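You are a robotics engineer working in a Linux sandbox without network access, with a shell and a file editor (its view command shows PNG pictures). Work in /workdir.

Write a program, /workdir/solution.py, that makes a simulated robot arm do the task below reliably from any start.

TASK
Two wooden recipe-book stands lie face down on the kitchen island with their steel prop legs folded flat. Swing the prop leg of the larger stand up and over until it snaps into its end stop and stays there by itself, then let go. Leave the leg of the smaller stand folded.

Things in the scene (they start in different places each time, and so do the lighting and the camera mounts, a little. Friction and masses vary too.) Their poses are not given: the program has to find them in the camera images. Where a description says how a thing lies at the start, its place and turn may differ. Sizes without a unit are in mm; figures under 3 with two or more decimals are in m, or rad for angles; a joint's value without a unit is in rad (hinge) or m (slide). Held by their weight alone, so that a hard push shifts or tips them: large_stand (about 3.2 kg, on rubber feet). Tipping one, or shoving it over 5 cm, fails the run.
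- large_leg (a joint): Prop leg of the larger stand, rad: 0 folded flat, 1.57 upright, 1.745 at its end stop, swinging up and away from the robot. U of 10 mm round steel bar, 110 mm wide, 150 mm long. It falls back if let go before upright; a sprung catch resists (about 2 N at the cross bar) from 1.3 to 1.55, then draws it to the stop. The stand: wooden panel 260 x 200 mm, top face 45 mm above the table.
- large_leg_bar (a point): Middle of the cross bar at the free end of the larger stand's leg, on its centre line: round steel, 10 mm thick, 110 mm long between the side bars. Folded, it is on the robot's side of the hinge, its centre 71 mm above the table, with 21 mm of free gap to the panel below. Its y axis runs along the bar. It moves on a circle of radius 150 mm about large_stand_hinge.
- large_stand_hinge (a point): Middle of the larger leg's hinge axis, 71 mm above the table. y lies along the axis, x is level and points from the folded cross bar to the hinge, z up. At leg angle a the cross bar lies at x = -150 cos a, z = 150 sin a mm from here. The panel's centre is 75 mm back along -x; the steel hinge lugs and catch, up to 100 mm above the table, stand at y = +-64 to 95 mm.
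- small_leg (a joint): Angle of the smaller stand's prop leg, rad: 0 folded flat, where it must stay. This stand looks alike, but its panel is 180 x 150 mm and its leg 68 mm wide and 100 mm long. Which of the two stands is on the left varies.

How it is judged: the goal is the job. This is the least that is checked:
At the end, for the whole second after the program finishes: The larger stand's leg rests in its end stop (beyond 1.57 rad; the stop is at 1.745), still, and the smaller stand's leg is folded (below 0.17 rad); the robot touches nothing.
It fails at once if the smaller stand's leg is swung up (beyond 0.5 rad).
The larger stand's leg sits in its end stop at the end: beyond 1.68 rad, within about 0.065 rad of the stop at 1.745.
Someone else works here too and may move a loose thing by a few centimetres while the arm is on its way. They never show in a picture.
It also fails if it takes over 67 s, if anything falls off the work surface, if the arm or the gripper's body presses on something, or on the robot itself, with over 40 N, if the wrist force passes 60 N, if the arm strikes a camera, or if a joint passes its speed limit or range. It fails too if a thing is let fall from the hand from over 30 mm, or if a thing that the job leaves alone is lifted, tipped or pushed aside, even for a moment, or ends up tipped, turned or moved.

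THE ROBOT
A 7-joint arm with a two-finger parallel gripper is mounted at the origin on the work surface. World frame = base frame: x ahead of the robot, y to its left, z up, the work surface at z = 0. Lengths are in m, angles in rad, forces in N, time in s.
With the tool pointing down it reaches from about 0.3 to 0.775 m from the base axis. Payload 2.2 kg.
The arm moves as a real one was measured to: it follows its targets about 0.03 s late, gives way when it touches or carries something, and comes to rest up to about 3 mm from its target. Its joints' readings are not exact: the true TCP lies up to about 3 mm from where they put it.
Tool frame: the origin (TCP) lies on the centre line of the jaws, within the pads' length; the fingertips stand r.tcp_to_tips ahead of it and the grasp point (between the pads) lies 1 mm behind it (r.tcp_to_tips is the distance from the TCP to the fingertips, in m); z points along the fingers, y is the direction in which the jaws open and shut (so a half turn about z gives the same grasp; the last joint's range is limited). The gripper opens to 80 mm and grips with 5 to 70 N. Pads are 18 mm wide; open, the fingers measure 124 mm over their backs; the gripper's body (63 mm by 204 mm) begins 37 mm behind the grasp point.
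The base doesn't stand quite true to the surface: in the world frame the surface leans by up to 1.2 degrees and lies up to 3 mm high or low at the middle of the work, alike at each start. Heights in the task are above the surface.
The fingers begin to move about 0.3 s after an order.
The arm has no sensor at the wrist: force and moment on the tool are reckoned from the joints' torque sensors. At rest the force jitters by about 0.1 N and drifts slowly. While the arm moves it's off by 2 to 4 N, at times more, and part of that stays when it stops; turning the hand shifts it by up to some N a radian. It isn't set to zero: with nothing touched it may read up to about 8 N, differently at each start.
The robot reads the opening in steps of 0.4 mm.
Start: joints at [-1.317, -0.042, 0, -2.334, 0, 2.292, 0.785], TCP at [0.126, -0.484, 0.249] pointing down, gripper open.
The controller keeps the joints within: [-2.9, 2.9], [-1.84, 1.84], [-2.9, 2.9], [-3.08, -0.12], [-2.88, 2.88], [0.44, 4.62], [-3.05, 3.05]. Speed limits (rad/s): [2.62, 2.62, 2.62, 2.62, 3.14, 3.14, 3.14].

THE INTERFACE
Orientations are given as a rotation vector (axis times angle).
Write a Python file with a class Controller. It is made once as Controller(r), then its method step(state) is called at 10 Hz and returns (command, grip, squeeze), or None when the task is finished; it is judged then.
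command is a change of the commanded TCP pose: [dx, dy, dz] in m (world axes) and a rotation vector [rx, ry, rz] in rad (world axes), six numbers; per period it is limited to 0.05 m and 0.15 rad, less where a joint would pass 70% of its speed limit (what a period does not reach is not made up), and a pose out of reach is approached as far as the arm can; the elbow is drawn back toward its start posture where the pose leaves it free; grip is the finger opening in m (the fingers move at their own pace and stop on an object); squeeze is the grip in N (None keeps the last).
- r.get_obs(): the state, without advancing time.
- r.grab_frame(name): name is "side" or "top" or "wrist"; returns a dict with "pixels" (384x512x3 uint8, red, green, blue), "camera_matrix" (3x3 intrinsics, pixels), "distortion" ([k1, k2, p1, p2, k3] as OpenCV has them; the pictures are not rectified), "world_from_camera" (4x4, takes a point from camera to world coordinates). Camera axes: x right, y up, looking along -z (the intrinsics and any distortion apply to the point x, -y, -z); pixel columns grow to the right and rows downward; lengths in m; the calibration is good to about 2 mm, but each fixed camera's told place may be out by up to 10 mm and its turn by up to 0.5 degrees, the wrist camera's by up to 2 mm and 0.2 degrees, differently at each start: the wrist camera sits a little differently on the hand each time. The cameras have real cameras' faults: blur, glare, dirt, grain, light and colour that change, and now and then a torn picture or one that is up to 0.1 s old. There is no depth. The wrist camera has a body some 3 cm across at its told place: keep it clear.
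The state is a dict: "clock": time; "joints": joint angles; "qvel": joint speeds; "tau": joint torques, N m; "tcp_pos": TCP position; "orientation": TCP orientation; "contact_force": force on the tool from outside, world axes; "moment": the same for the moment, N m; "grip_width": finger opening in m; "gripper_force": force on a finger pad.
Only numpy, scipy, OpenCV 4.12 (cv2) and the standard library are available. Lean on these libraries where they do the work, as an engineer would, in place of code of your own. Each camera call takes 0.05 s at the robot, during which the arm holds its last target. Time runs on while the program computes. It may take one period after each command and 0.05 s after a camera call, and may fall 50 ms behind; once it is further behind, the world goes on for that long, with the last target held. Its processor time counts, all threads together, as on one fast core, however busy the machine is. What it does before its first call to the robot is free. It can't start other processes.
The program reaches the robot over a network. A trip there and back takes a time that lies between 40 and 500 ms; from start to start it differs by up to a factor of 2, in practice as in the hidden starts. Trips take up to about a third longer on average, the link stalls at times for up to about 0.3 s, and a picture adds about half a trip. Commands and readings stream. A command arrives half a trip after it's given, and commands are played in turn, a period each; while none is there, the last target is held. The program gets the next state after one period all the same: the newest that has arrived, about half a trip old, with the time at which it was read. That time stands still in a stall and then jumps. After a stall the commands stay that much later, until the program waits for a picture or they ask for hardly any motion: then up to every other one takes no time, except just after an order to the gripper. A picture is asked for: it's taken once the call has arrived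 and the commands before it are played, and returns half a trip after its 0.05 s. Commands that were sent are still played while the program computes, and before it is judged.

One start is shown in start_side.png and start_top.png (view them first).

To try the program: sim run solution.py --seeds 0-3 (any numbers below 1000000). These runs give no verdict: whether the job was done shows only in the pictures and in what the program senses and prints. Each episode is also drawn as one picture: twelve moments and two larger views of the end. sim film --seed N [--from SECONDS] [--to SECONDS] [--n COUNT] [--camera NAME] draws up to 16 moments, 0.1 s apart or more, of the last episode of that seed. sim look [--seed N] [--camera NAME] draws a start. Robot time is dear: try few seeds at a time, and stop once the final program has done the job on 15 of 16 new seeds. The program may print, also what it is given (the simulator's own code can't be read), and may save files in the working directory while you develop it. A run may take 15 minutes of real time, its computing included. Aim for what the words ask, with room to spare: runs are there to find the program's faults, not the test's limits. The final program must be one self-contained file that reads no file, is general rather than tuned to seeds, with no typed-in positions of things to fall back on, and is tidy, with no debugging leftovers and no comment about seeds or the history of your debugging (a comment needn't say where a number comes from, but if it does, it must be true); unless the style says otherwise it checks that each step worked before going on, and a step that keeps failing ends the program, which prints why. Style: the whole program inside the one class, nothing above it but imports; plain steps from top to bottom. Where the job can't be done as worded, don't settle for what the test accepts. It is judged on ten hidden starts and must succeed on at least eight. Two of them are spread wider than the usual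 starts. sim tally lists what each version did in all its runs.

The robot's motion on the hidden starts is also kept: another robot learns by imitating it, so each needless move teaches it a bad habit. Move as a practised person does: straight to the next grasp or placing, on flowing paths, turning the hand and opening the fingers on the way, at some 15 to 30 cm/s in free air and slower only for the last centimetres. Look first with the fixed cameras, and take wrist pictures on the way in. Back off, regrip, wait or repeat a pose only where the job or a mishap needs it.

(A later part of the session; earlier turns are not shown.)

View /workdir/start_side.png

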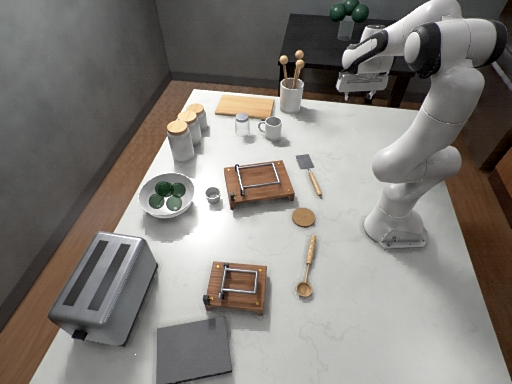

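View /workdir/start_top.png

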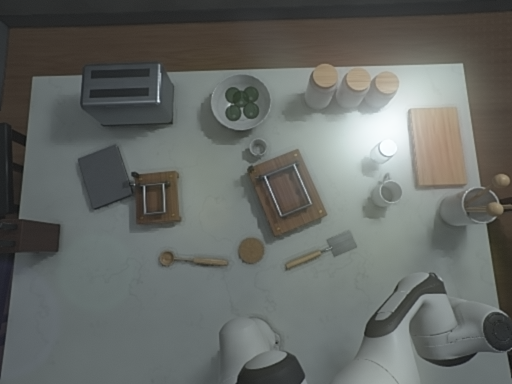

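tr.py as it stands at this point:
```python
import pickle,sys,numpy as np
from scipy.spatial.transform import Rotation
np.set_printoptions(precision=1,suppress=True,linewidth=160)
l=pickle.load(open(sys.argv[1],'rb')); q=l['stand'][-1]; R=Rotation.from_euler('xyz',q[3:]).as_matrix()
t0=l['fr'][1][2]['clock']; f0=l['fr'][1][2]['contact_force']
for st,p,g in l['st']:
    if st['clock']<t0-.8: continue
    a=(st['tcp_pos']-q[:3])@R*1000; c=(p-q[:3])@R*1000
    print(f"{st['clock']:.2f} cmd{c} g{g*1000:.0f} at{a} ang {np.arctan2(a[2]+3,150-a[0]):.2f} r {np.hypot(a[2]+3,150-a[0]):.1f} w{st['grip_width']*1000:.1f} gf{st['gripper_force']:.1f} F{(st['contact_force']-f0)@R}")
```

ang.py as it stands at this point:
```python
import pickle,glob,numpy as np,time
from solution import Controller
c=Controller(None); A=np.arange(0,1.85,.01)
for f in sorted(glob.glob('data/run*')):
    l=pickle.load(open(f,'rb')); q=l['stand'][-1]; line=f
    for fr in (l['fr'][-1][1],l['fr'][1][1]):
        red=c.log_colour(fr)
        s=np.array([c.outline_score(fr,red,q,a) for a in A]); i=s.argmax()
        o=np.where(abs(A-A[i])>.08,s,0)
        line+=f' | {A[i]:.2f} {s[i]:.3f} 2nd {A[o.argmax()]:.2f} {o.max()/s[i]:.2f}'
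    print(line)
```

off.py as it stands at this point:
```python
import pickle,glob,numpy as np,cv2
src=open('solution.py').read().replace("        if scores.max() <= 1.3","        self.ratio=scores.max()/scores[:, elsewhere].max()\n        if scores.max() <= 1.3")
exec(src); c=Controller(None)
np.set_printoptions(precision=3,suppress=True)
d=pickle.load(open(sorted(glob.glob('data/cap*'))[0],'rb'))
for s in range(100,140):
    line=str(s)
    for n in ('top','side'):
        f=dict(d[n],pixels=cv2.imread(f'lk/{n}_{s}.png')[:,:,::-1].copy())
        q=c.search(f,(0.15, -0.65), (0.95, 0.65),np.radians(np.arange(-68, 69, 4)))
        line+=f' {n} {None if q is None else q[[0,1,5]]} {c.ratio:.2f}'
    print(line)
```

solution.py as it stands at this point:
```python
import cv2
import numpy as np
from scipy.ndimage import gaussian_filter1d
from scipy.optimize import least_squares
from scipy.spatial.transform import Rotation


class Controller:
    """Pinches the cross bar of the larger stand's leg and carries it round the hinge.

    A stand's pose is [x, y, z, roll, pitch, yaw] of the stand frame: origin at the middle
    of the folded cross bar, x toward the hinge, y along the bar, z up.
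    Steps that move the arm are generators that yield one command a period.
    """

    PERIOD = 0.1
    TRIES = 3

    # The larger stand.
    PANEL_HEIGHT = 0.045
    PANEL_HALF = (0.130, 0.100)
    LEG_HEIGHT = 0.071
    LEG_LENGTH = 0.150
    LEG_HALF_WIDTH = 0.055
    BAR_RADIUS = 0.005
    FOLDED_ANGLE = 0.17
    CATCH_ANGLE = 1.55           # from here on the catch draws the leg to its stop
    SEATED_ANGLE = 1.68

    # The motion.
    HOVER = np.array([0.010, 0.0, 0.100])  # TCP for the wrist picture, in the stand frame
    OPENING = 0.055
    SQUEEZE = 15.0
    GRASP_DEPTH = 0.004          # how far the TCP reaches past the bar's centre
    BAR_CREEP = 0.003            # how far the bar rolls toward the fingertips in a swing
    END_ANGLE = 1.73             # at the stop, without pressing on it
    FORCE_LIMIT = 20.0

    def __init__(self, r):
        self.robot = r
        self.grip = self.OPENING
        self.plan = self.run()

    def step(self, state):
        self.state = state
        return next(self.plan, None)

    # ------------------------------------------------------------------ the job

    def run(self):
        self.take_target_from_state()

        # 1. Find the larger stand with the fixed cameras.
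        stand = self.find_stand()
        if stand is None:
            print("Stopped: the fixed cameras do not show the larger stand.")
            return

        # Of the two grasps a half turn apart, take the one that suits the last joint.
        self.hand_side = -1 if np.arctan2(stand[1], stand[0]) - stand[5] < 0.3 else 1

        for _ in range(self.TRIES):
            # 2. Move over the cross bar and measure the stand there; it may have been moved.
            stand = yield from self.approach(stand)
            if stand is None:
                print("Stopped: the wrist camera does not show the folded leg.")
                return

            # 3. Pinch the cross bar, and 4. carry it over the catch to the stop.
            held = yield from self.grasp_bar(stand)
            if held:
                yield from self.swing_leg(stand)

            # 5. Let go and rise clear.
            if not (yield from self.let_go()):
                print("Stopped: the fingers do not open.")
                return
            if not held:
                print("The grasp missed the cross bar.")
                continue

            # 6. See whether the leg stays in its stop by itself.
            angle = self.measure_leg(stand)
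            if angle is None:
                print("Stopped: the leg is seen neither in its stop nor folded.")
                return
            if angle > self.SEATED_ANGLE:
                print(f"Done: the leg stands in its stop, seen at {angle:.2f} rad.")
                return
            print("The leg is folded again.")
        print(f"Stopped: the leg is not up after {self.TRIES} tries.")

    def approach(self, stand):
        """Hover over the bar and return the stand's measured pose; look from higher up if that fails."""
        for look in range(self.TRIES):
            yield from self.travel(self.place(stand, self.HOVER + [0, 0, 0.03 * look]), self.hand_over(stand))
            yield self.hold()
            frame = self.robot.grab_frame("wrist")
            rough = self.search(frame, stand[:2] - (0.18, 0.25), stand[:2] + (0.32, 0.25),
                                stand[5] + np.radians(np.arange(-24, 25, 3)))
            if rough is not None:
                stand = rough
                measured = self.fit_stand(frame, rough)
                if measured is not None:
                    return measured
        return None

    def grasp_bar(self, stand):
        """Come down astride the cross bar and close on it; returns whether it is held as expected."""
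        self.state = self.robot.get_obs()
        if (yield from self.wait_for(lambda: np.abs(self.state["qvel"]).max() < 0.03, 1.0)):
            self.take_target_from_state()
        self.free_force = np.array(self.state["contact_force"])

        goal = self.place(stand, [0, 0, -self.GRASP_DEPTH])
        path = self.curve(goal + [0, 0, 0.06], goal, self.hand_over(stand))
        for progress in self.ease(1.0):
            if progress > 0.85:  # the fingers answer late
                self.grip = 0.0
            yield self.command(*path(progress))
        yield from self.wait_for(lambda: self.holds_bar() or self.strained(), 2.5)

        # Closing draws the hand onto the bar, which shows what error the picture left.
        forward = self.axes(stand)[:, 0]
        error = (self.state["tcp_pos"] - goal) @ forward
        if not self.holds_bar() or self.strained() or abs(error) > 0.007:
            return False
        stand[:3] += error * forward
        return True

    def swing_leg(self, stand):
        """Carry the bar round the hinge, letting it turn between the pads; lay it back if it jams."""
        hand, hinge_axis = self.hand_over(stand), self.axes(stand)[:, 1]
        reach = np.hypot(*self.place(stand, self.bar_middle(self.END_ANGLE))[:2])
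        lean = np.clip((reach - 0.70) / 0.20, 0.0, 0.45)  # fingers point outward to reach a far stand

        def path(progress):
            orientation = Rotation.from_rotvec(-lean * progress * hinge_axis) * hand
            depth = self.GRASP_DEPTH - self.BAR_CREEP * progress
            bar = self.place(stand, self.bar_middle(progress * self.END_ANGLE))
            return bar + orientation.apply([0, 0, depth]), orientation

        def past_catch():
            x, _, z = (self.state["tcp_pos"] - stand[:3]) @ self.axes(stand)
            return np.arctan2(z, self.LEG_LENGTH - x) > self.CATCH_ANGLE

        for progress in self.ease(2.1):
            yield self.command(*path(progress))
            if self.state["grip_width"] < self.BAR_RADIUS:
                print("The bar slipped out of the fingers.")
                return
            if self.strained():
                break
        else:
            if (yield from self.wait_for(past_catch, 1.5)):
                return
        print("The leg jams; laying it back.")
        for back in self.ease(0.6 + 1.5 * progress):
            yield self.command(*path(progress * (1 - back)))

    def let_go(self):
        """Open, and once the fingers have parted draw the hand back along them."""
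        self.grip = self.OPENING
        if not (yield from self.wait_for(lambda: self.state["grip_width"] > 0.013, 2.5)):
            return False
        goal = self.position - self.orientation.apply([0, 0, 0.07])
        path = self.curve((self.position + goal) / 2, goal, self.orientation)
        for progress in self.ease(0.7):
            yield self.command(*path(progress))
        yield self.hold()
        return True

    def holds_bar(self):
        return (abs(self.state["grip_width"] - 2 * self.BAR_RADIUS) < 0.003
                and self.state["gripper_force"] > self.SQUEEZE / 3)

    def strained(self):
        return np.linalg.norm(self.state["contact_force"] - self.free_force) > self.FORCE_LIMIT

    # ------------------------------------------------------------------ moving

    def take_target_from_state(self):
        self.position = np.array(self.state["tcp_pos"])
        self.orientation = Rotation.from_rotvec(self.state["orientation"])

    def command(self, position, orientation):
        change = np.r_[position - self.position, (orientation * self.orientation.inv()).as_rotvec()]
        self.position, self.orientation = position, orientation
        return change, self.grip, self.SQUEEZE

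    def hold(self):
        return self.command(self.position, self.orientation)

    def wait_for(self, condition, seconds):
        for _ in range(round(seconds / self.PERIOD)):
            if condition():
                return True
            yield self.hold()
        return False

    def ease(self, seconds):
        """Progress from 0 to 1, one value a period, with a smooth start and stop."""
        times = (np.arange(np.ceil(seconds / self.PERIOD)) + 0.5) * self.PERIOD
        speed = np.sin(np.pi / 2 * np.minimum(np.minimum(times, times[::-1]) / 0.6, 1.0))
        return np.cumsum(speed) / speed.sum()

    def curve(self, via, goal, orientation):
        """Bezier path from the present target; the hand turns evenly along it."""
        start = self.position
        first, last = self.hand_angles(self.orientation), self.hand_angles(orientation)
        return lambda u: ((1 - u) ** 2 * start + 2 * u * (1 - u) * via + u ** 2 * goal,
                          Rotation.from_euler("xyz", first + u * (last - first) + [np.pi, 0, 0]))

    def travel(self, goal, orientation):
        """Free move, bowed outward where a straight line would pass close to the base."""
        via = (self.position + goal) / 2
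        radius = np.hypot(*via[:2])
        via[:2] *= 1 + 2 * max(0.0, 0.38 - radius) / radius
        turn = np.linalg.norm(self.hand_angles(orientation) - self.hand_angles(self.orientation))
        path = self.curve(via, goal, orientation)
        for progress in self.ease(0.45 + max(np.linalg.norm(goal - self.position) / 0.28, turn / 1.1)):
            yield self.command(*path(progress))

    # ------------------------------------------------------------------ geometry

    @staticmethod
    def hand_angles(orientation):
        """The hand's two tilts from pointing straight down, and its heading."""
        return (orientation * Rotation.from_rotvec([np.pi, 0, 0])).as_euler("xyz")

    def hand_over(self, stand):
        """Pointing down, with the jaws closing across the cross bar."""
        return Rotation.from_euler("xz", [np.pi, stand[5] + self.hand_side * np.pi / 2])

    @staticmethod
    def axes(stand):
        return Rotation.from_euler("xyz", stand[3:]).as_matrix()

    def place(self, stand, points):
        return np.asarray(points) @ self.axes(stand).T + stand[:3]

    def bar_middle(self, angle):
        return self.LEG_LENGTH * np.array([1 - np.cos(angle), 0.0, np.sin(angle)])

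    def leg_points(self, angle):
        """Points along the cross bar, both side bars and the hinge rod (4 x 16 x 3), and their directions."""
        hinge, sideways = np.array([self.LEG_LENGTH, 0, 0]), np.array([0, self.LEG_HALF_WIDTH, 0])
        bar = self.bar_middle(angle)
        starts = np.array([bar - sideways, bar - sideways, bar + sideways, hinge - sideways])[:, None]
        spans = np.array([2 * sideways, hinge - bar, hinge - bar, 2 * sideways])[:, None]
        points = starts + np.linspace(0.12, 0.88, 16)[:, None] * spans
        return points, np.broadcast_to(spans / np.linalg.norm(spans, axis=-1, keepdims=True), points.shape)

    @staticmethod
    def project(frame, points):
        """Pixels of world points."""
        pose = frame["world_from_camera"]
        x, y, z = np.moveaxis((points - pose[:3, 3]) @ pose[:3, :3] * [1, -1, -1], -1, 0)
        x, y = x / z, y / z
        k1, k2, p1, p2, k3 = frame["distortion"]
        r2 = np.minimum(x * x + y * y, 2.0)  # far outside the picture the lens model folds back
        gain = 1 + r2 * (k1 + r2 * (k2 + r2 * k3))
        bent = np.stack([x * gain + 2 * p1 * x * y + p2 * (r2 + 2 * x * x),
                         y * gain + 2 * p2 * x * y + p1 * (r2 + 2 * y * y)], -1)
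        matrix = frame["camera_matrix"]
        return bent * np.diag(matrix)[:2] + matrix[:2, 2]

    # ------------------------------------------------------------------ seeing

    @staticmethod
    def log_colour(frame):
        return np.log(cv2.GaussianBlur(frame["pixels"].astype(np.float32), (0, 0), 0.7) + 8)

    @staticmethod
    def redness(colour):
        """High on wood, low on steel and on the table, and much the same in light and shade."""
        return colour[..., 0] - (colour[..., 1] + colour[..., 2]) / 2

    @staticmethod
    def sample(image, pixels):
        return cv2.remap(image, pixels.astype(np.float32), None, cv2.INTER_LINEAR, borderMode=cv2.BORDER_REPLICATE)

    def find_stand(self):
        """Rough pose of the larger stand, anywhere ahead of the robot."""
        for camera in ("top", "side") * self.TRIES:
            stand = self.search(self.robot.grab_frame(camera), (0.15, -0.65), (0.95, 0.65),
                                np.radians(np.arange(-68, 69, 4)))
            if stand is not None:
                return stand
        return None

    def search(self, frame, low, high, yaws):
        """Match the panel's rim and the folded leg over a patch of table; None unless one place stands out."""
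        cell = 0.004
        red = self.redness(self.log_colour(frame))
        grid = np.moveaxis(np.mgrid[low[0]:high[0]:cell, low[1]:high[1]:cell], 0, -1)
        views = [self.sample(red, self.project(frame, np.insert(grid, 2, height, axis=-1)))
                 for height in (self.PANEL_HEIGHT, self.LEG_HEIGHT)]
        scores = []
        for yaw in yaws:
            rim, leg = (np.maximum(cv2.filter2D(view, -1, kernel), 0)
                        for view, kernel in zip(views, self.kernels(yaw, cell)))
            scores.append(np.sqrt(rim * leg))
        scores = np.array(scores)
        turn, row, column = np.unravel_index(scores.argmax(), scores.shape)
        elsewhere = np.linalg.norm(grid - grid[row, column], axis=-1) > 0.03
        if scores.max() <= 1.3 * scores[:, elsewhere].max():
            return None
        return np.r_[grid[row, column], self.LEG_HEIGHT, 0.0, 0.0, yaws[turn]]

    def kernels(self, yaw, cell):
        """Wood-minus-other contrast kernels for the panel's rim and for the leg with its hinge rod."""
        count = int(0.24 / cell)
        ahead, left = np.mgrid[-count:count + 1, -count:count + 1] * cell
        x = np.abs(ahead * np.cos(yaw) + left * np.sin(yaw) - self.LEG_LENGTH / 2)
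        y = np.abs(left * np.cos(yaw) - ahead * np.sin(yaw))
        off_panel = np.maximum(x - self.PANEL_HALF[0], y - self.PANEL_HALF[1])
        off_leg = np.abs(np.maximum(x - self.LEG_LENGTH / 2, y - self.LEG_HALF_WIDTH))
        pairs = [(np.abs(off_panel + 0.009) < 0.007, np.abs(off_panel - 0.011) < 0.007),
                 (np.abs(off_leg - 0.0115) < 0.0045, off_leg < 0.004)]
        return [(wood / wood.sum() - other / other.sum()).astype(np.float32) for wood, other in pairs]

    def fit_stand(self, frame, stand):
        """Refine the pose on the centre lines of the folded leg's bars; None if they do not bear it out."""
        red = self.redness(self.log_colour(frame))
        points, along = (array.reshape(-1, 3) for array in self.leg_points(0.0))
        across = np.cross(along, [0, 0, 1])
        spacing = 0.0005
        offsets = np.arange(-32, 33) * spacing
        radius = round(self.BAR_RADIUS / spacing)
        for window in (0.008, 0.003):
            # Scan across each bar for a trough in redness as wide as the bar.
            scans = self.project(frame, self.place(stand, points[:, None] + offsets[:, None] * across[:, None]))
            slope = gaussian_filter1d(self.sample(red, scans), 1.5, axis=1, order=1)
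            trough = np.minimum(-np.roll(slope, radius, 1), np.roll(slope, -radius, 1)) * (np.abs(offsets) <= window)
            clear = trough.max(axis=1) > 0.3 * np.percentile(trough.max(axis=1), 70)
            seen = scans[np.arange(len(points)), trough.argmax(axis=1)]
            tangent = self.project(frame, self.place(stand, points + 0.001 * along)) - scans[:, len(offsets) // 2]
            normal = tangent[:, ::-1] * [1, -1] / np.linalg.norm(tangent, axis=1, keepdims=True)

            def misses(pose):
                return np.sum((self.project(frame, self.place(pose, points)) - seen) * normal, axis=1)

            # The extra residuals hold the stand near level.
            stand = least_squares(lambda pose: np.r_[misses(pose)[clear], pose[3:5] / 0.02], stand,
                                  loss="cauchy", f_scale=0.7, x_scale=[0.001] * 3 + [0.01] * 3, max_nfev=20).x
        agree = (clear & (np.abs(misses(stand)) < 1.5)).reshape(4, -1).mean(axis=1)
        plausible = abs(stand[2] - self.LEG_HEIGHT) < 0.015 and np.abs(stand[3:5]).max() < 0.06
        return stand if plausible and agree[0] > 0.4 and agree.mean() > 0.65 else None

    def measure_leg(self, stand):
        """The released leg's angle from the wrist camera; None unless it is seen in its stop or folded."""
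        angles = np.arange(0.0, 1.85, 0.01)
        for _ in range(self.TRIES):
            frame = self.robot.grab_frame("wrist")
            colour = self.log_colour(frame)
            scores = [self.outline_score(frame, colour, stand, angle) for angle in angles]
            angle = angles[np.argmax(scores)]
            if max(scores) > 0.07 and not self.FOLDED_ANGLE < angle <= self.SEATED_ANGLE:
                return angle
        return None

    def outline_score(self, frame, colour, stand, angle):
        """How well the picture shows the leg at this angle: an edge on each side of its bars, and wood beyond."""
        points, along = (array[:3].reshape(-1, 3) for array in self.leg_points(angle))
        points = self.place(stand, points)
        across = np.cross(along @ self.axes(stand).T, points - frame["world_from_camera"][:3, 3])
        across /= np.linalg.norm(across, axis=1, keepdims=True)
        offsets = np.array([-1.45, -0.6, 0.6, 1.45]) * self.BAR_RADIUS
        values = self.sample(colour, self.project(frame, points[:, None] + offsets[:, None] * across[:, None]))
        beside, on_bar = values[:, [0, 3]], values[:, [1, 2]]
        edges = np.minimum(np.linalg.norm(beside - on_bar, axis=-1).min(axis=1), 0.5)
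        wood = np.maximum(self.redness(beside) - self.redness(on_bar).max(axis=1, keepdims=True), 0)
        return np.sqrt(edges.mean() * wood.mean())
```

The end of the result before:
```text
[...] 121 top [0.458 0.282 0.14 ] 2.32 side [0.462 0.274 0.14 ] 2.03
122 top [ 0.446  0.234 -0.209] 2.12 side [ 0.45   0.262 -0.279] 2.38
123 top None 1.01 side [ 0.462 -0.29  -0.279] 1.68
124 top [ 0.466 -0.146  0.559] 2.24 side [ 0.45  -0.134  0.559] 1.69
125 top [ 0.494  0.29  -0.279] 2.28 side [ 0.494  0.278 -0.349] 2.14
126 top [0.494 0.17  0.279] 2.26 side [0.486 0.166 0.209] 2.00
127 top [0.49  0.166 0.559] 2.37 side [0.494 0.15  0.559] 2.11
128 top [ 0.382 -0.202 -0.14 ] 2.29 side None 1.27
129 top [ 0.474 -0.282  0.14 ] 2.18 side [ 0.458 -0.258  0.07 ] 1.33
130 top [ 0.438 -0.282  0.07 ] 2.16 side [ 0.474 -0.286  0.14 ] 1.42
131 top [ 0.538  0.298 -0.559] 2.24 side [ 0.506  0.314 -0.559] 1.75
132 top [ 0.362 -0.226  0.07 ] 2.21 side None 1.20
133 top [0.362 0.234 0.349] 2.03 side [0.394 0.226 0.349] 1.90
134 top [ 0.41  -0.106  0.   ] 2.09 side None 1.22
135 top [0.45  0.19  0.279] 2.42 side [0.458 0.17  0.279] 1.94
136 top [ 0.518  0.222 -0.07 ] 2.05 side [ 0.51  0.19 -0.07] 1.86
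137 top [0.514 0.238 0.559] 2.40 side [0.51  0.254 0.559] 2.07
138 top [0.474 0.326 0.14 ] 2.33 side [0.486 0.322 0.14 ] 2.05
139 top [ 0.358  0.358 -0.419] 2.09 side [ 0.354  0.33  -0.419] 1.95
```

```bash
cd /workdir; python3 -c "
import cv2,numpy as np
cv2.imwrite('m.png',np.vstack([np.hstack([cv2.imread(f'lk/{c}_{s}.png') for s in (123,131,116)]) for c in ('top','side')]))"
```

View /workdir/m.png

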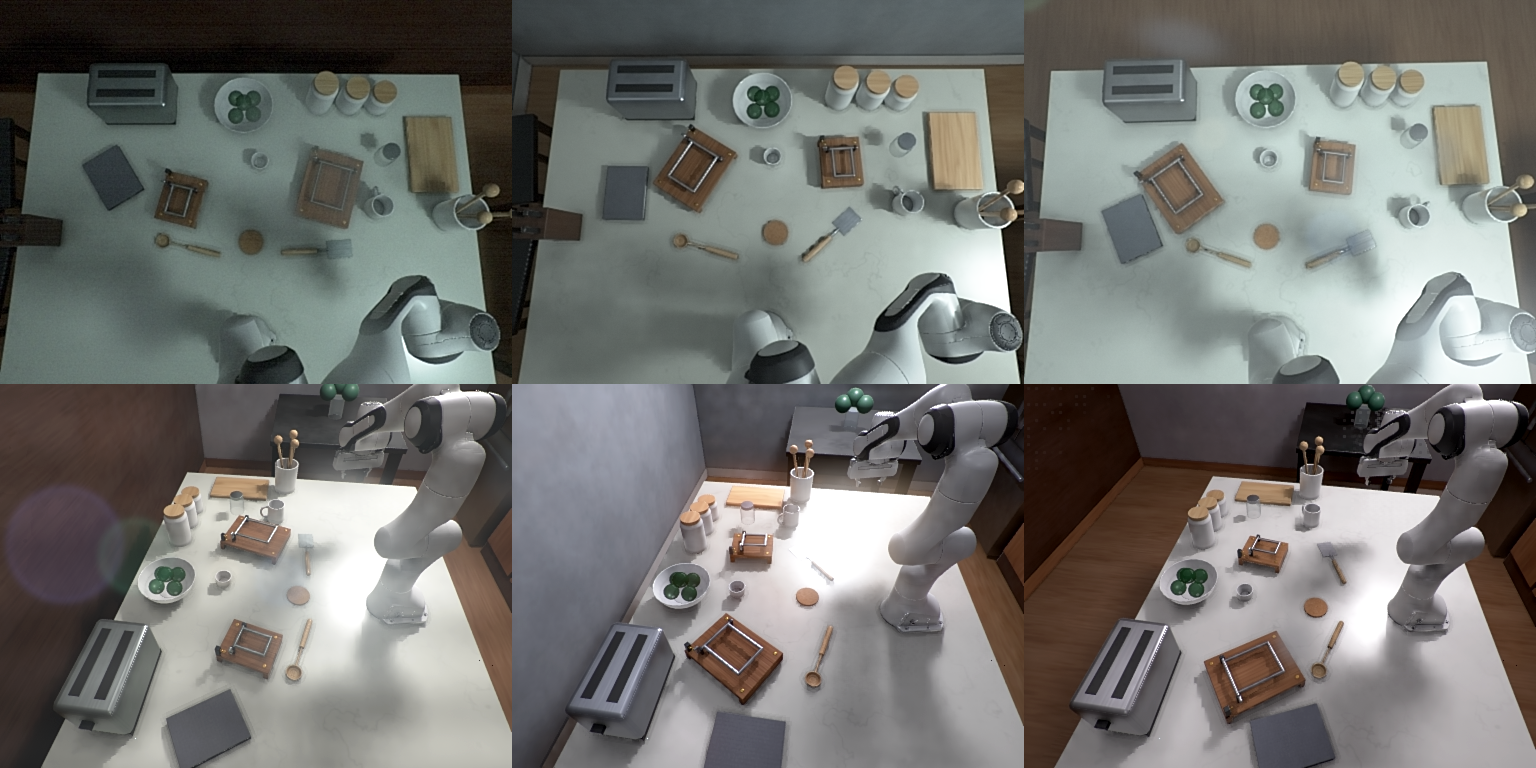

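```bash
cd /workdir; cat > off2.py <<'E'
import pickle,glob,numpy as np,cv2
np.set_printoptions(precision=2,suppress=True,linewidth=200)
d=pickle.load(open(sorted(glob.glob('data/cap*'))[0],'rb'))
src0=open('solution.py').read().replace("        if scores.max() <= 1.3","        self.ratio=scores.max()/scores[:, elsewhere].max()\n        if scores.max() <= 0")
ref={}
for sig,eps in ((0,0),(4,.03),(8,.03),(8,.06),(14,.03)):
    src=src0.replace("        scores = []\n",f"        views=[nz(v,{sig},{eps}) for v in views]\n        scores = []\n")
    def nz(v,s,e):
        if not s: return v
        v=v-cv2.GaussianBlur(v,(0,0),s); return v/np.sqrt(cv2.GaussianBlur(v*v,(0,0),s)+e*e)
    exec(src); c=Controller(None); print(sig,eps)
    for n in ('top','side'):
        R=[];bad=[]
        for s in range(100,140):
            f=dict(d[n],pixels=cv2.imread(f'lk/{n}_{s}.png')[:,:,::-1].copy())
            q=c.search(f,(0.15, -0.65), (0.95, 0.65),np.radians(np.arange(-68, 69, 4))); R.append(c.ratio)
            if s not in ref: ref[s]=q if s!=123 else np.array([.462,-.29])
            if np.linalg.norm(q[:2]-ref[s][:2])>.06: bad.append((s,round(float(c.ratio),2)))
        print(' ',n,np.sort(R)[:8],np.median(R).round(2),bad)
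    R=[]
    for f in sorted(glob.glob('data/run*')):
        l=pickle.load(open(f,'rb')); st=l['top']; q=c.search(l['fr'][1][1],st[:2] - (0.18, 0.25), st[:2] + (0.32, 0.25),st[5] + np.radians(np.arange(-24, 25, 3))); R.append(c.ratio)
    print('  wrist',np.array(R))
E
python3 off2.py
```

```text
0 0
  top [1.01 1.84 1.89 1.98 2.01 2.02 2.03 2.03] 2.16 []
  side [1.03 1.2  1.22 1.22 1.24 1.27 1.33 1.39] 1.88 [(101, 1.22)]
  wrist [1.82 1.75 1.88 1.88 1.96 1.9  2.13 1.87]
4 0.03
  top [1.73 1.82 1.89 1.9  1.91 1.95 1.96 1.96] 2.04 []
  side [1.27 1.37 1.38 1.4  1.44 1.52 1.54 1.59] 1.85 [(101, 1.4)]
  wrist [1.83 1.62 1.9  1.77 1.8  1.73 2.13 1.93]
8 0.03
  top [1.9  1.97 2.   2.02 2.07 2.08 2.09 2.11] 2.21 []
  side [1.36 1.42 1.42 1.48 1.49 1.52 1.53 1.57] 2.01 [(101, 1.36)]
  wrist [1.83 1.73 1.9  1.9  1.91 1.86 2.26 2.01]
8 0.06
  top [1.66 1.9  1.97 2.05 2.07 2.09 2.09 2.11] 2.2 []
  side [1.25 1.36 1.39 1.43 1.46 1.48 1.48 1.52] 2.0 [(101, 1.36)]
  wrist [1.84 1.74 1.9  1.9  1.92 1.87 2.28 2.01]
14 0.03
  top [1.87 1.94 2.05 2.06 2.06 2.08 2.09 2.12] 2.28 []
  side [1.36 1.37 1.37 1.38 1.39 1.47 1.48 1.5 ] 2.02 [(101, 1.37)]
  wrist [1.83 1.78 1.91 1.93 1.96 1.93 2.29 1.98]
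```

```bash
cd /workdir; python3 - <<'E'
s=open('solution.py').read()
s=s.replace('''        views = [self.sample(red, self.project(frame, np.insert(grid, 2, height, axis=-1)))
                 for height in (self.PANEL_HEIGHT, self.LEG_HEIGHT)]
''','''        views = []
        for height in (self.PANEL_HEIGHT, self.LEG_HEIGHT):
            view = self.sample(red, self.project(frame, np.insert(grid, 2, height, axis=-1)))
            view -= cv2.GaussianBlur(view, (0, 0), 8)  # even out the contrast, against haze and glare
            views.append(view / np.sqrt(cv2.GaussianBlur(view * view, (0, 0), 8) + 0.03 ** 2))
''')
open('solution.py','w').write(s)
E
cat > inj.py <<'E'

_Dev = Controller
class Controller(_Dev):
    n = 0
    def find_stand(s):
        v = super().find_stand()
        s.mode = 'early' if v[0] > .5 else 'late' if v[1] > 0 else 'jam'
        print('INJECT', s.mode)
        if s.mode == 'early': v = v + [-0.04, 0.03, 0, 0, 0, 0.15]
        if s.mode == 'jam': v = v + [-0.045, -0.02, 0, 0, 0, -0.1]
        return v
    def approach(s, g):
        v = yield from super().approach(g); s.n += 1
        if s.mode == 'late' and s.n == 1: v[:3] += s.axes(v) @ [0.016, 0.015, 0]
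        return v
    def strained(s):
        return super().strained() or (s.mode == 'jam' and s.n == 1 and s.state['tcp_pos'][2] > 0.13 and s.state['grip_width'] < 0.013)
E
cat solution.py devtail.py inj.py > dev2.py; sim run dev2.py --seeds 131; sim run dev2.py --seeds 115-116
```

```text
seed 131: ran (13.73 s, 0.34 s of it while the program computed)
  peaks (forces smoothed over 0.04 s; joint_speed as a share of its limit): {'wrist_N': 5.2, 'joint_speed': 0.21}
  printed:
    fixed [ 0.506   0.302   0.071   0.      0.     -0.5585] 1
    INJECT early
    wrist [ 0.5128  0.3078  0.0725  0.0211 -0.0169 -0.5437] shift [ 0.0468 -0.0242 -0.1352] 2 side 1
    grasp True [ 0.0001 -0.0001] 0.00948
    Done: the leg stands in its stop, seen at 1.76 rad.
    q4max q7 -1.56 0.08 0.79
    log 0.506_0.302
seed 131 drawn, picture: /workdir/pics/film_15_131.png
1 run
seed 115: ran (17.98 s, 0.47 s of it while the program computed)
  peaks (forces smoothed over 0.04 s; joint_speed as a share of its limit): {'wrist_N': 15.46, 'joint_speed': 0.2}
  printed:
    fixed [ 0.334  -0.362   0.071   0.      0.      0.2793] 1
    INJECT jam
    wrist [ 0.338  -0.3639  0.0653 -0.0013 -0.0247  0.2696] shift [0.049  0.0181 0.0904] 2 side -1
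    grasp True [0.0002 0.0001] 0.01027
    The leg jams; laying it back.
    The leg is folded again.
    wrist [ 0.338  -0.3641  0.0663 -0.0052 -0.0121  0.2727] shift [-0.0002 -0.0002  0.003 ] 4 side -1
    grasp True [0.0007 0.0002] 0.00948
    Done: the leg stands in its stop, seen at 1.75 rad.
    q4max q7 -1.97 0.79 1.54
    log 0.334_-0.362
seed 116: ran (13.67 s, 0.36 s of it while the program computed)
  peaks (forces smoothed over 0.04 s; joint_speed as a share of its limit): {'wrist_N': 17.46, 'joint_speed': 0.25}
  printed:
    fixed [0.454  0.298  0.071  0.     0.     0.6283] 1
    INJECT late
    wrist [ 0.4571  0.2911  0.0708 -0.0045 -0.027   0.6078] shift [ 0.0031 -0.0069 -0.0205] 2 side -1
    grasp True [-0.0055 -0.0038] 0.00948
    Stopped: the leg is seen neither in its stop nor folded.
    q4max q7 -1.53 0.79 2.52
    log 0.454_0.298
seed 115 drawn, picture: /workdir/pics/film_17_115.png
seed 116 drawn, picture: /workdir/pics/film_17_116.png
2 run
```

View /workdir/pics/film_17_116.png

```bash
cd /workdir; python3 tr.py data/run_0.454_0.298.pk | sed -n 18,62p; echo; python3 tr.py data/run_0.334_-0.362.pk | sed -n 22,72p; python3 ang.py | grep 0.454_0.298
```

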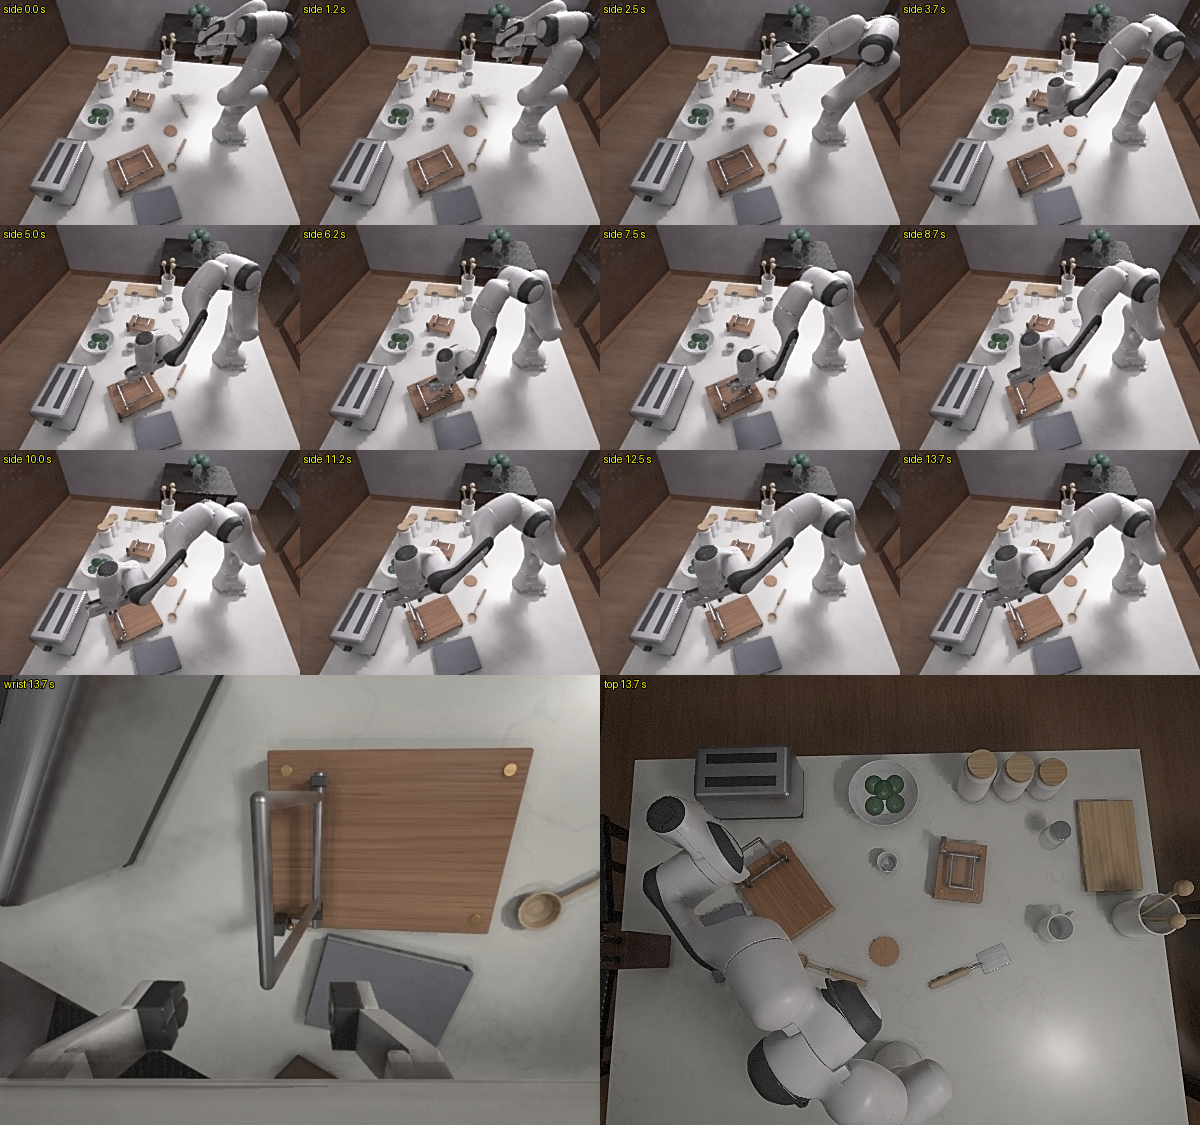

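```text
6.31 cmd[ 6.7 -0.  -4. ] g0 at[ 6.  -0.6 -2.4] ang 0.00 r 144.0 w54.9 gf0.0 F[ 0.7  0.1 -1.7]
6.42 cmd[ 6.7 -0.  -4. ] g0 at[ 6.2  0.1 -3. ] ang 0.00 r 143.8 w52.1 gf0.0 F[-0.1  0.9 -1.3]
6.53 cmd[ 6.7 -0.  -4. ] g0 at[ 6.2  0.6 -3.5] ang -0.00 r 143.8 w43.5 gf0.0 F[-0.   0.7 -1.4]
6.62 cmd[ 6.7 -0.  -4. ] g0 at[ 3.4  0.6 -4.1] ang -0.01 r 146.6 w34.4 gf6.0 F[-10.5   0.6   4.5]
6.72 cmd[ 6.7 -0.  -4. ] g0 at[-1.1  0.6 -4. ] ang -0.01 r 151.1 w24.5 gf8.4 F[-16.1   0.5   6.4]
6.82 cmd[ 6.7 -0.  -4. ] g0 at[-2.2  0.6 -3.8] ang -0.00 r 152.2 w14.6 gf7.4 F[-13.9   0.4   4.4]
6.92 cmd[-0.1  0.  -1.9] g0 at[ 0.   0.5 -3.5] ang -0.00 r 150.0 w9.5 gf15.0 F[-10.1   1.2  -0.8]
7.03 cmd[0.1 0.  4.1] g0 at[ 0.2  0.5 -3.7] ang -0.00 r 149.8 w9.5 gf15.0 F[-12.5   0.9   4.4]
7.09 cmd[ 0.9  0.  13.6] g0 at[ 0.1  0.5 -3.7] ang -0.00 r 149.9 w9.5 gf15.0 F[-12.4   1.1   4. ]
7.22 cmd[ 2.9  0.  26. ] g0 at[ 0.1  0.4 -3.7] ang -0.00 r 149.9 w9.5 gf15.0 F[-11.8   1.    3.5]
7.33 cmd[ 6.4  0.  40.1] g0 at[ 0.1  0.4 -3.7] ang -0.00 r 149.9 w9.5 gf15.0 F[-11.8   0.9   3.7]
7.42 cmd[11.7  0.  54.8] g0 at[-0.   0.4 -3.6] ang -0.00 r 150.0 w9.5 gf15.0 F[-7.7  0.7  0.1]
7.53 cmd[18.5  0.  69. ] g0 at[-0.2  0.4 -2.1] ang 0.01 r 150.2 w9.5 gf15.0 F[-1.3  0.5 -4.1]
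7.63 cmd[26.7  0.  82.4] g0 at[0.2 0.3 5. ] ang 0.05 r 150.0 w9.5 gf15.0 F[-2.3  1.2 -3.7]
7.73 cmd[36.2  0.  94.9] g0 at[ 1.5  0.3 16.7] ang 0.13 r 149.8 w9.5 gf15.0 F[-2.8  0.7 -3.3]
7.83 cmd[ 47.    0.  106.4] g0 at[ 4.2  0.3 31. ] ang 0.23 r 149.8 w9.5 gf15.0 F[-1.2  0.8 -2.7]
7.93 cmd[ 58.8   0.  116.7] g0 at[ 8.4  0.2 45.7] ang 0.33 r 149.7 w9.5 gf15.0 F[-0.8  0.8 -4.6]
8.02 cmd[ 71.7   0.  125.6] g0 at[13.1  0.2 57.8] ang 0.42 r 149.8 w9.5 gf15.0 F[-1.4  0.9 -4.5]
8.12 cmd[ 85.3   0.  133.3] g0 at[20.1  0.2 71.9] ang 0.52 r 149.9 w9.5 gf15.0 F[-0.7 -0.  -3. ]
8.21 cmd[ 99.7   0.  139.4] g0 at[27.7  0.2 84.1] ang 0.62 r 150.1 w9.5 gf15.0 F[-1.8 -0.3 -3.4]
8.32 cmd[114.6   0.  144.1] g0 at[37.8  0.2 97.3] ang 0.73 r 150.5 w9.5 gf15.0 F[-2.1  0.3 -3.7]
8.41 cmd[129.8   0.  147.1] g0 at[ 47.7   0.2 108. ] ang 0.83 r 151.0 w9.5 gf15.0 F[-0.   0.8 -4.9]
8.53 cmd[144.1   0.  148.5] g0 at[ 62.1   0.2 120.4] ang 0.95 r 151.5 w9.5 gf15.0 F[-1.8 -0.1 -3.6]
8.63 cmd[156.5   0.  148.7] g0 at[ 74.9   0.2 129.2] ang 1.05 r 152.1 w9.5 gf15.0 F[-1.6  0.4 -3. ]
8.73 cmd[165.9   0.  148.1] g0 at[ 88.6   0.2 136.8] ang 1.16 r 152.7 w9.5 gf15.0 F[-2.9 -0.2 -1.6]
8.83 cmd[171.8   0.  147.4] g0 at[103.    0.2 142.9] ang 1.26 r 153.3 w9.5 gf15.0 F[-4.4 -0.2 -0.9]
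8.93 cmd[173.9   0.  147.1] g0 at[117.9   0.2 147.6] ang 1.36 r 153.9 w9.5 gf15.0 F[-4.6 -0.4  1.3]
9.01 cmd[173.9   0.  147.1] g0 at[128.8   0.2 149.9] ang 1.43 r 154.3 w9.5 gf15.0 F[-4.6  0.7  1.8]
9.13 cmd[173.9   0.  147.1] g55 at[147.1   0.2 151.3] ang 1.55 r 154.3 w9.5 gf15.0 F[-2.5 -0.3  3.1]
9.22 cmd[173.9   0.  147.1] g55 at[157.7   0.2 150.8] ang 1.62 r 154.0 w9.5 gf15.0 F[-1.6 -0.1  0.7]
9.31 cmd[173.9   0.  147.1] g55 at[166.5   0.3 149.8] ang 1.68 r 153.7 w9.5 gf15.0 F[-0.2  0.   1.1]
9.43 cmd[173.9   0.  147.1] g55 at[173.2   0.3 148.7] ang 1.72 r 153.5 w9.5 gf15.0 F[-0.5  0.1  1.2]
9.53 cmd[173.9   0.  147.1] g55 at[174.3   0.3 148.5] ang 1.73 r 153.5 w9.5 gf15.0 F[-0.5  0.2  0.5]
9.62 cmd[173.9   0.  147.1] g55 at[174.3   0.2 148.5] ang 1.73 r 153.4 w9.5 gf15.0 F[-0.8  0.   0.9]
9.73 cmd[173.9   0.  147.1] g55 at[174.3   0.2 148.5] ang 1.73 r 153.4 w9.5 gf15.0 F[-0.9  0.3  1.1]
9.81 cmd[173.9   0.  147.1] g55 at[174.3   0.2 148.5] ang 1.73 r 153.4 w9.5 gf15.0 F[-0.8  0.4  1. ]
9.93 cmd[173.6  -0.  150.1] g55 at[174.2   0.2 148.1] ang 1.73 r 153.0 w13.0 gf0.5 F[ 0.   0.6 -1.8]
10.03 cmd[173.   -0.  158.9] g55 at[174.1   0.1 147.5] ang 1.73 r 152.4 w21.7 gf0.0 F[-1.   0.9 -0.7]
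10.12 cmd[171.9  -0.1 172.9] g55 at[174.    0.  147.5] ang 1.73 r 152.4 w30.8 gf0.0 F[-0.7  0.7 -0.2]
10.22 cmd[170.5  -0.2 191.1] g55 at[174.    0.  147.4] ang 1.73 r 152.3 w41.1 gf0.0 F[-0.5  0.8 -0.2]
10.33 cmd[169.5  -0.3 205.1] g55 at[174.    0.1 147.3] ang 1.73 r 152.2 w51.7 gf0.0 F[-0.6  0.7 -0.5]
10.43 cmd[168.8  -0.3 213.9] g55 at[174.    0.1 147.5] ang 1.73 r 152.4 w54.5 gf0.0 F[-0.7  0.9 -0.9]
10.53 cmd[168.6  -0.3 216.9] g55 at[174.3  -0.  150.6] ang 1.73 r 155.5 w54.9 gf0.0 F[-0.8  1.2 -2.3]
10.63 cmd[168.6  -0.3 216.9] g55 at[173.8  -0.1 162.1] ang 1.71 r 166.8 w54.9 gf0.0 F[-0.8  0.8 -3.5]
10.72 cmd[168.6  -0.3 216.9] g55 at[172.6  -0.1 178.1] ang 1.69 r 182.5 w54.9 gf0.0 F[-0.3  0.7 -2. ]

4.49 cmd[-0.5  0.2 -3. ] g0 at[-0.4 -0.3 -5.7] ang -0.02 r 150.4 w10.3 gf6.0 F[ 9.1  0.1 -0.6]
4.59 cmd[-0.4  0.2  3.1] g0 at[ 0.1 -0.3 -5.5] ang -0.02 r 149.9 w9.5 gf15.0 F[ 1.2 -0.3 -0.1]
4.67 cmd[ 0.3  0.1 12.6] g0 at[ 0.1 -0.3 -5.6] ang -0.02 r 149.9 w9.5 gf15.0 F[ 1.2 -0.7 -0.3]
4.79 cmd[ 2.1  0.1 25. ] g0 at[ 0.1 -0.3 -5.6] ang -0.02 r 149.9 w9.5 gf15.0 F[ 1.4 -0.4 -0. ]
4.85 cmd[ 5.4 -0.  39.1] g0 at[ 0.1 -0.3 -5.6] ang -0.02 r 149.9 w9.5 gf15.0 F[ 1.  -0.3 -0.3]
4.97 cmd[10.5 -0.1 53.9] g0 at[ 0.2 -0.5 -4. ] ang -0.01 r 149.8 w9.5 gf15.0 F[ 0.6  1.8 -2.3]
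5.08 cmd[17.1 -0.2 68.2] g0 at[ 0.4 -0.6  3.2] ang 0.04 r 149.8 w9.5 gf15.0 F[ 0.6  1.3 -2.8]
5.21 cmd[25.1 -0.2 81.7] g0 at[ 1.9 -0.7 18.2] ang 0.14 r 149.6 w9.5 gf15.0 F[ 0.4  2.6 -2.8]
5.30 cmd[34.4 -0.3 94.3] g0 at[ 4.3 -0.7 31.1] ang 0.23 r 149.6 w9.5 gf15.0 F[ 0.8  1.2 -2.6]
5.40 cmd[ 45.   -0.4 105.9] g0 at[ 8.8 -0.8 45.9] ang 0.33 r 149.4 w9.5 gf15.0 F[ 1.8  1.4 -3.6]
5.49 cmd[ 56.8  -0.5 116.3] g0 at[14.3 -0.9 59.3] ang 0.43 r 149.3 w9.5 gf15.0 F[ 2.9  0.3 -3.9]
5.60 cmd[ 55.3  -0.5 115.2] g0 at[22.4 -1.  74.3] ang 0.54 r 149.2 w9.5 gf15.0 F[ 1.1 -0.1 -4.2]
5.70 cmd[ 51.1  -0.4 111.6] g0 at[31.1 -1.  87. ] ang 0.65 r 149.2 w9.5 gf15.0 F[ 0.4  0.4 -3.5]
5.80 cmd[ 44.8  -0.4 105.6] g0 at[40.7 -1.1 98.8] ang 0.75 r 149.4 w9.5 gf15.0 F[ 0.4 -0.  -4.9]
5.90 cmd[37.  -0.3 97.3] g0 at[ 51.6  -1.2 109.7] ang 0.85 r 149.6 w9.5 gf15.0 F[-0.4 -0.  -3.4]
6.00 cmd[28.7 -0.3 86.9] g0 at[ 59.9  -1.1 116.8] ang 0.93 r 149.9 w9.5 gf15.0 F[ 1.4 -1.5 -0.9]
6.08 cmd[20.9 -0.2 75. ] g0 at[ 57.6  -1.  115.1] ang 0.91 r 150.0 w9.5 gf15.0 F[ 3.5 -2.7 -2.1]
6.21 cmd[14.2 -0.1 62.3] g0 at[ 47.9  -1.1 106.9] ang 0.82 r 150.0 w9.5 gf15.0 F[ 3.2 -1.2 -0.5]
6.25 cmd[ 8.6 -0.1 49.1] g0 at[ 45.4  -1.  104.6] ang 0.80 r 150.1 w9.5 gf15.0 F[ 3.1 -1.2  0.1]
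6.39 cmd[ 4.4  0.  35.4] g0 at[34.8 -0.9 93.6] ang 0.70 r 150.4 w9.5 gf15.0 F[ 3.4 -0.9 -0.5]
6.50 cmd[ 1.6  0.1 22.4] g0 at[25.  -0.9 81. ] ang 0.59 r 150.6 w9.5 gf15.0 F[ 1.2 -0.6  0.9]
6.58 cmd[ 0.1  0.1 11.1] g0 at[18.4 -0.8 70.4] ang 0.51 r 150.7 w9.5 gf15.0 F[ 1.8 -0.8  1.5]
6.65 cmd[-0.4  0.2  2.4] g0 at[14.  -0.7 62.1] ang 0.45 r 150.7 w9.5 gf15.0 F[0.8 0.1 1.2]
6.80 cmd[-0.5  0.2 -3.1] g0 at[ 6.3 -0.6 42.4] ang 0.31 r 150.7 w9.5 gf15.0 F[0.2 0.3 1.1]
6.91 cmd[-0.5  0.2 -5. ] g0 at[ 2.6 -0.5 27.6] ang 0.20 r 150.5 w9.5 gf15.0 F[ 0.6 -0.4  1.3]
6.94 cmd[-0.5  0.2 -5. ] g55 at[ 1.9 -0.4 23.2] ang 0.18 r 150.4 w9.5 gf15.0 F[-0.3 -1.   0.7]
7.09 cmd[-0.5  0.2 -5. ] g55 at[ 0.2 -0.3  6.8] ang 0.07 r 150.1 w9.5 gf15.0 F[ 0.1 -0.   1.7]
7.20 cmd[-0.5  0.2 -5. ] g55 at[ 0.1 -0.6 -0.3] ang 0.02 r 149.9 w9.5 gf15.0 F[-3.9  8.  23.1]
7.30 cmd[-0.5  0.2 -5. ] g55 at[ 0.  -0.3  0.1] ang 0.02 r 150.0 w9.5 gf15.0 F[-1.4  2.2 11.8]
7.40 cmd[-0.5  0.2 -5. ] g55 at[ 0.  -0.3  0. ] ang 0.02 r 150.0 w9.5 gf15.0 F[-1.8  3.8 13.3]
7.50 cmd[-0.5  0.2 -5. ] g55 at[ 0.  -0.3  0. ] ang 0.02 r 150.0 w9.5 gf15.0 F[-1.6  3.4 13.4]
7.58 cmd[-0.5  0.2 -5. ] g55 at[ 0.  -0.3  0. ] ang 0.02 r 150.0 w9.5 gf15.0 F[-1.7  3.6 13.6]
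7.69 cmd[-0.5  0.2 -2. ] g55 at[-0.6  0.4 -1.8] ang 0.01 r 150.6 w13.4 gf0.0 F[-0.7  0.9  1.4]
7.78 cmd[-0.4  0.1  6.8] g55 at[-1.3  0.9 -5.6] ang -0.02 r 151.3 w20.9 gf0.0 F[-1.2  0.8  0.6]
7.89 cmd[-0.2  0.  20.8] g55 at[-0.8 -0.1 -5.9] ang -0.02 r 150.8 w32.8 gf0.0 F[-0.8  1.6  1. ]
8.00 cmd[ 0.  -0.  39.1] g55 at[-0.4 -0.6 -5.6] ang -0.02 r 150.4 w43.5 gf0.0 F[-0.3  1.3  0.6]
8.06 cmd[ 0.2 -0.1 53.1] g55 at[-0.4 -0.6 -5.5] ang -0.02 r 150.4 w49.4 gf0.0 F[-0.1  0.9  0.4]
8.17 cmd[ 0.3 -0.2 62. ] g55 at[-0.3 -1.2 -2.9] ang 0.00 r 150.3 w54.5 gf0.0 F[-0.3  0.1 -1.7]
8.30 cmd[ 0.3 -0.2 65. ] g55 at[ 0.3 -2.5 11.5] ang 0.10 r 150.4 w54.9 gf0.0 F[ 0.4 -0.3 -0.8]
8.38 cmd[ 0.3 -0.2 65. ] g55 at[ 0.5 -2.8 26.3] ang 0.19 r 152.4 w54.9 gf0.0 F[-1.5  1.1 -1. ]
8.45 cmd[ 0.8 -0.2 66.9] g55 at[ 0.5 -2.7 39.5] ang 0.28 r 155.4 w54.9 gf0.0 F[ 0.7  0.9 -0.5]
9.14 cmd[ 2.2 -0.2 72.8] g55 at[ 0.1 -1.  64.9] ang 0.43 r 164.6 w54.9 gf0.0 F[-0.4 -0.6 -0.1]
9.19 cmd[ 4.3 -0.2 82. ] g55 at[ 0.1 -1.  64.9] ang 0.43 r 164.6 w54.9 gf0.0 F[-0.5 -0.6 -0.3]
9.32 cmd[ 6.5 -0.2 91.3] g55 at[ 0.1 -1.  64.9] ang 0.43 r 164.5 w54.9 gf0.0 F[-0.7 -0.7 -0.2]
9.38 cmd[ 7.8 -0.3 97.1] g55 at[ 0.2 -1.  65. ] ang 0.43 r 164.5 w54.9 gf0.0 F[-0.6 -0.7 -0.8]
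9.48 cmd[ 8.3 -0.3 99.1] g55 at[ 1.  -1.3 67. ] ang 0.44 r 164.6 w54.9 gf0.0 F[-0.9 -0.9 -0.8]
9.63 cmd[ 8.3 -0.3 99.1] g55 at[ 4.  -1.8 79.9] ang 0.52 r 167.9 w54.9 gf0.0 F[-0.1  0.5 -1. ]
9.72 cmd[ 7.4 -1.  96.7] g55 at[ 6.1 -1.7 90.3] ang 0.58 r 171.6 w54.9 gf0.0 F[-1.1  0.6  0.3]
10.37 cmd[ 6.4 -0.9 90.8] g55 at[ 7.7 -1.  98.7] ang 0.62 r 174.9 w54.9 gf0.0 F[-1.  -0.3 -0.7]
10.49 cmd[ 5.  -0.7 81.1] g55 at[ 7.7 -1.  98.7] ang 0.62 r 174.9 w54.9 gf0.0 F[-1.2  0.  -0.7]
10.57 cmd[ 3.3 -0.6 67.9] g55 at[ 7.7 -1.  98.7] ang 0.62 r 174.9 w54.9 gf0.0 F[-1.  -0.1 -0.5]
data/run_0.454_0.298.pk | 1.56 0.185 2nd 1.76 0.62 | 0.14 0.090 2nd 0.04 1.00
```

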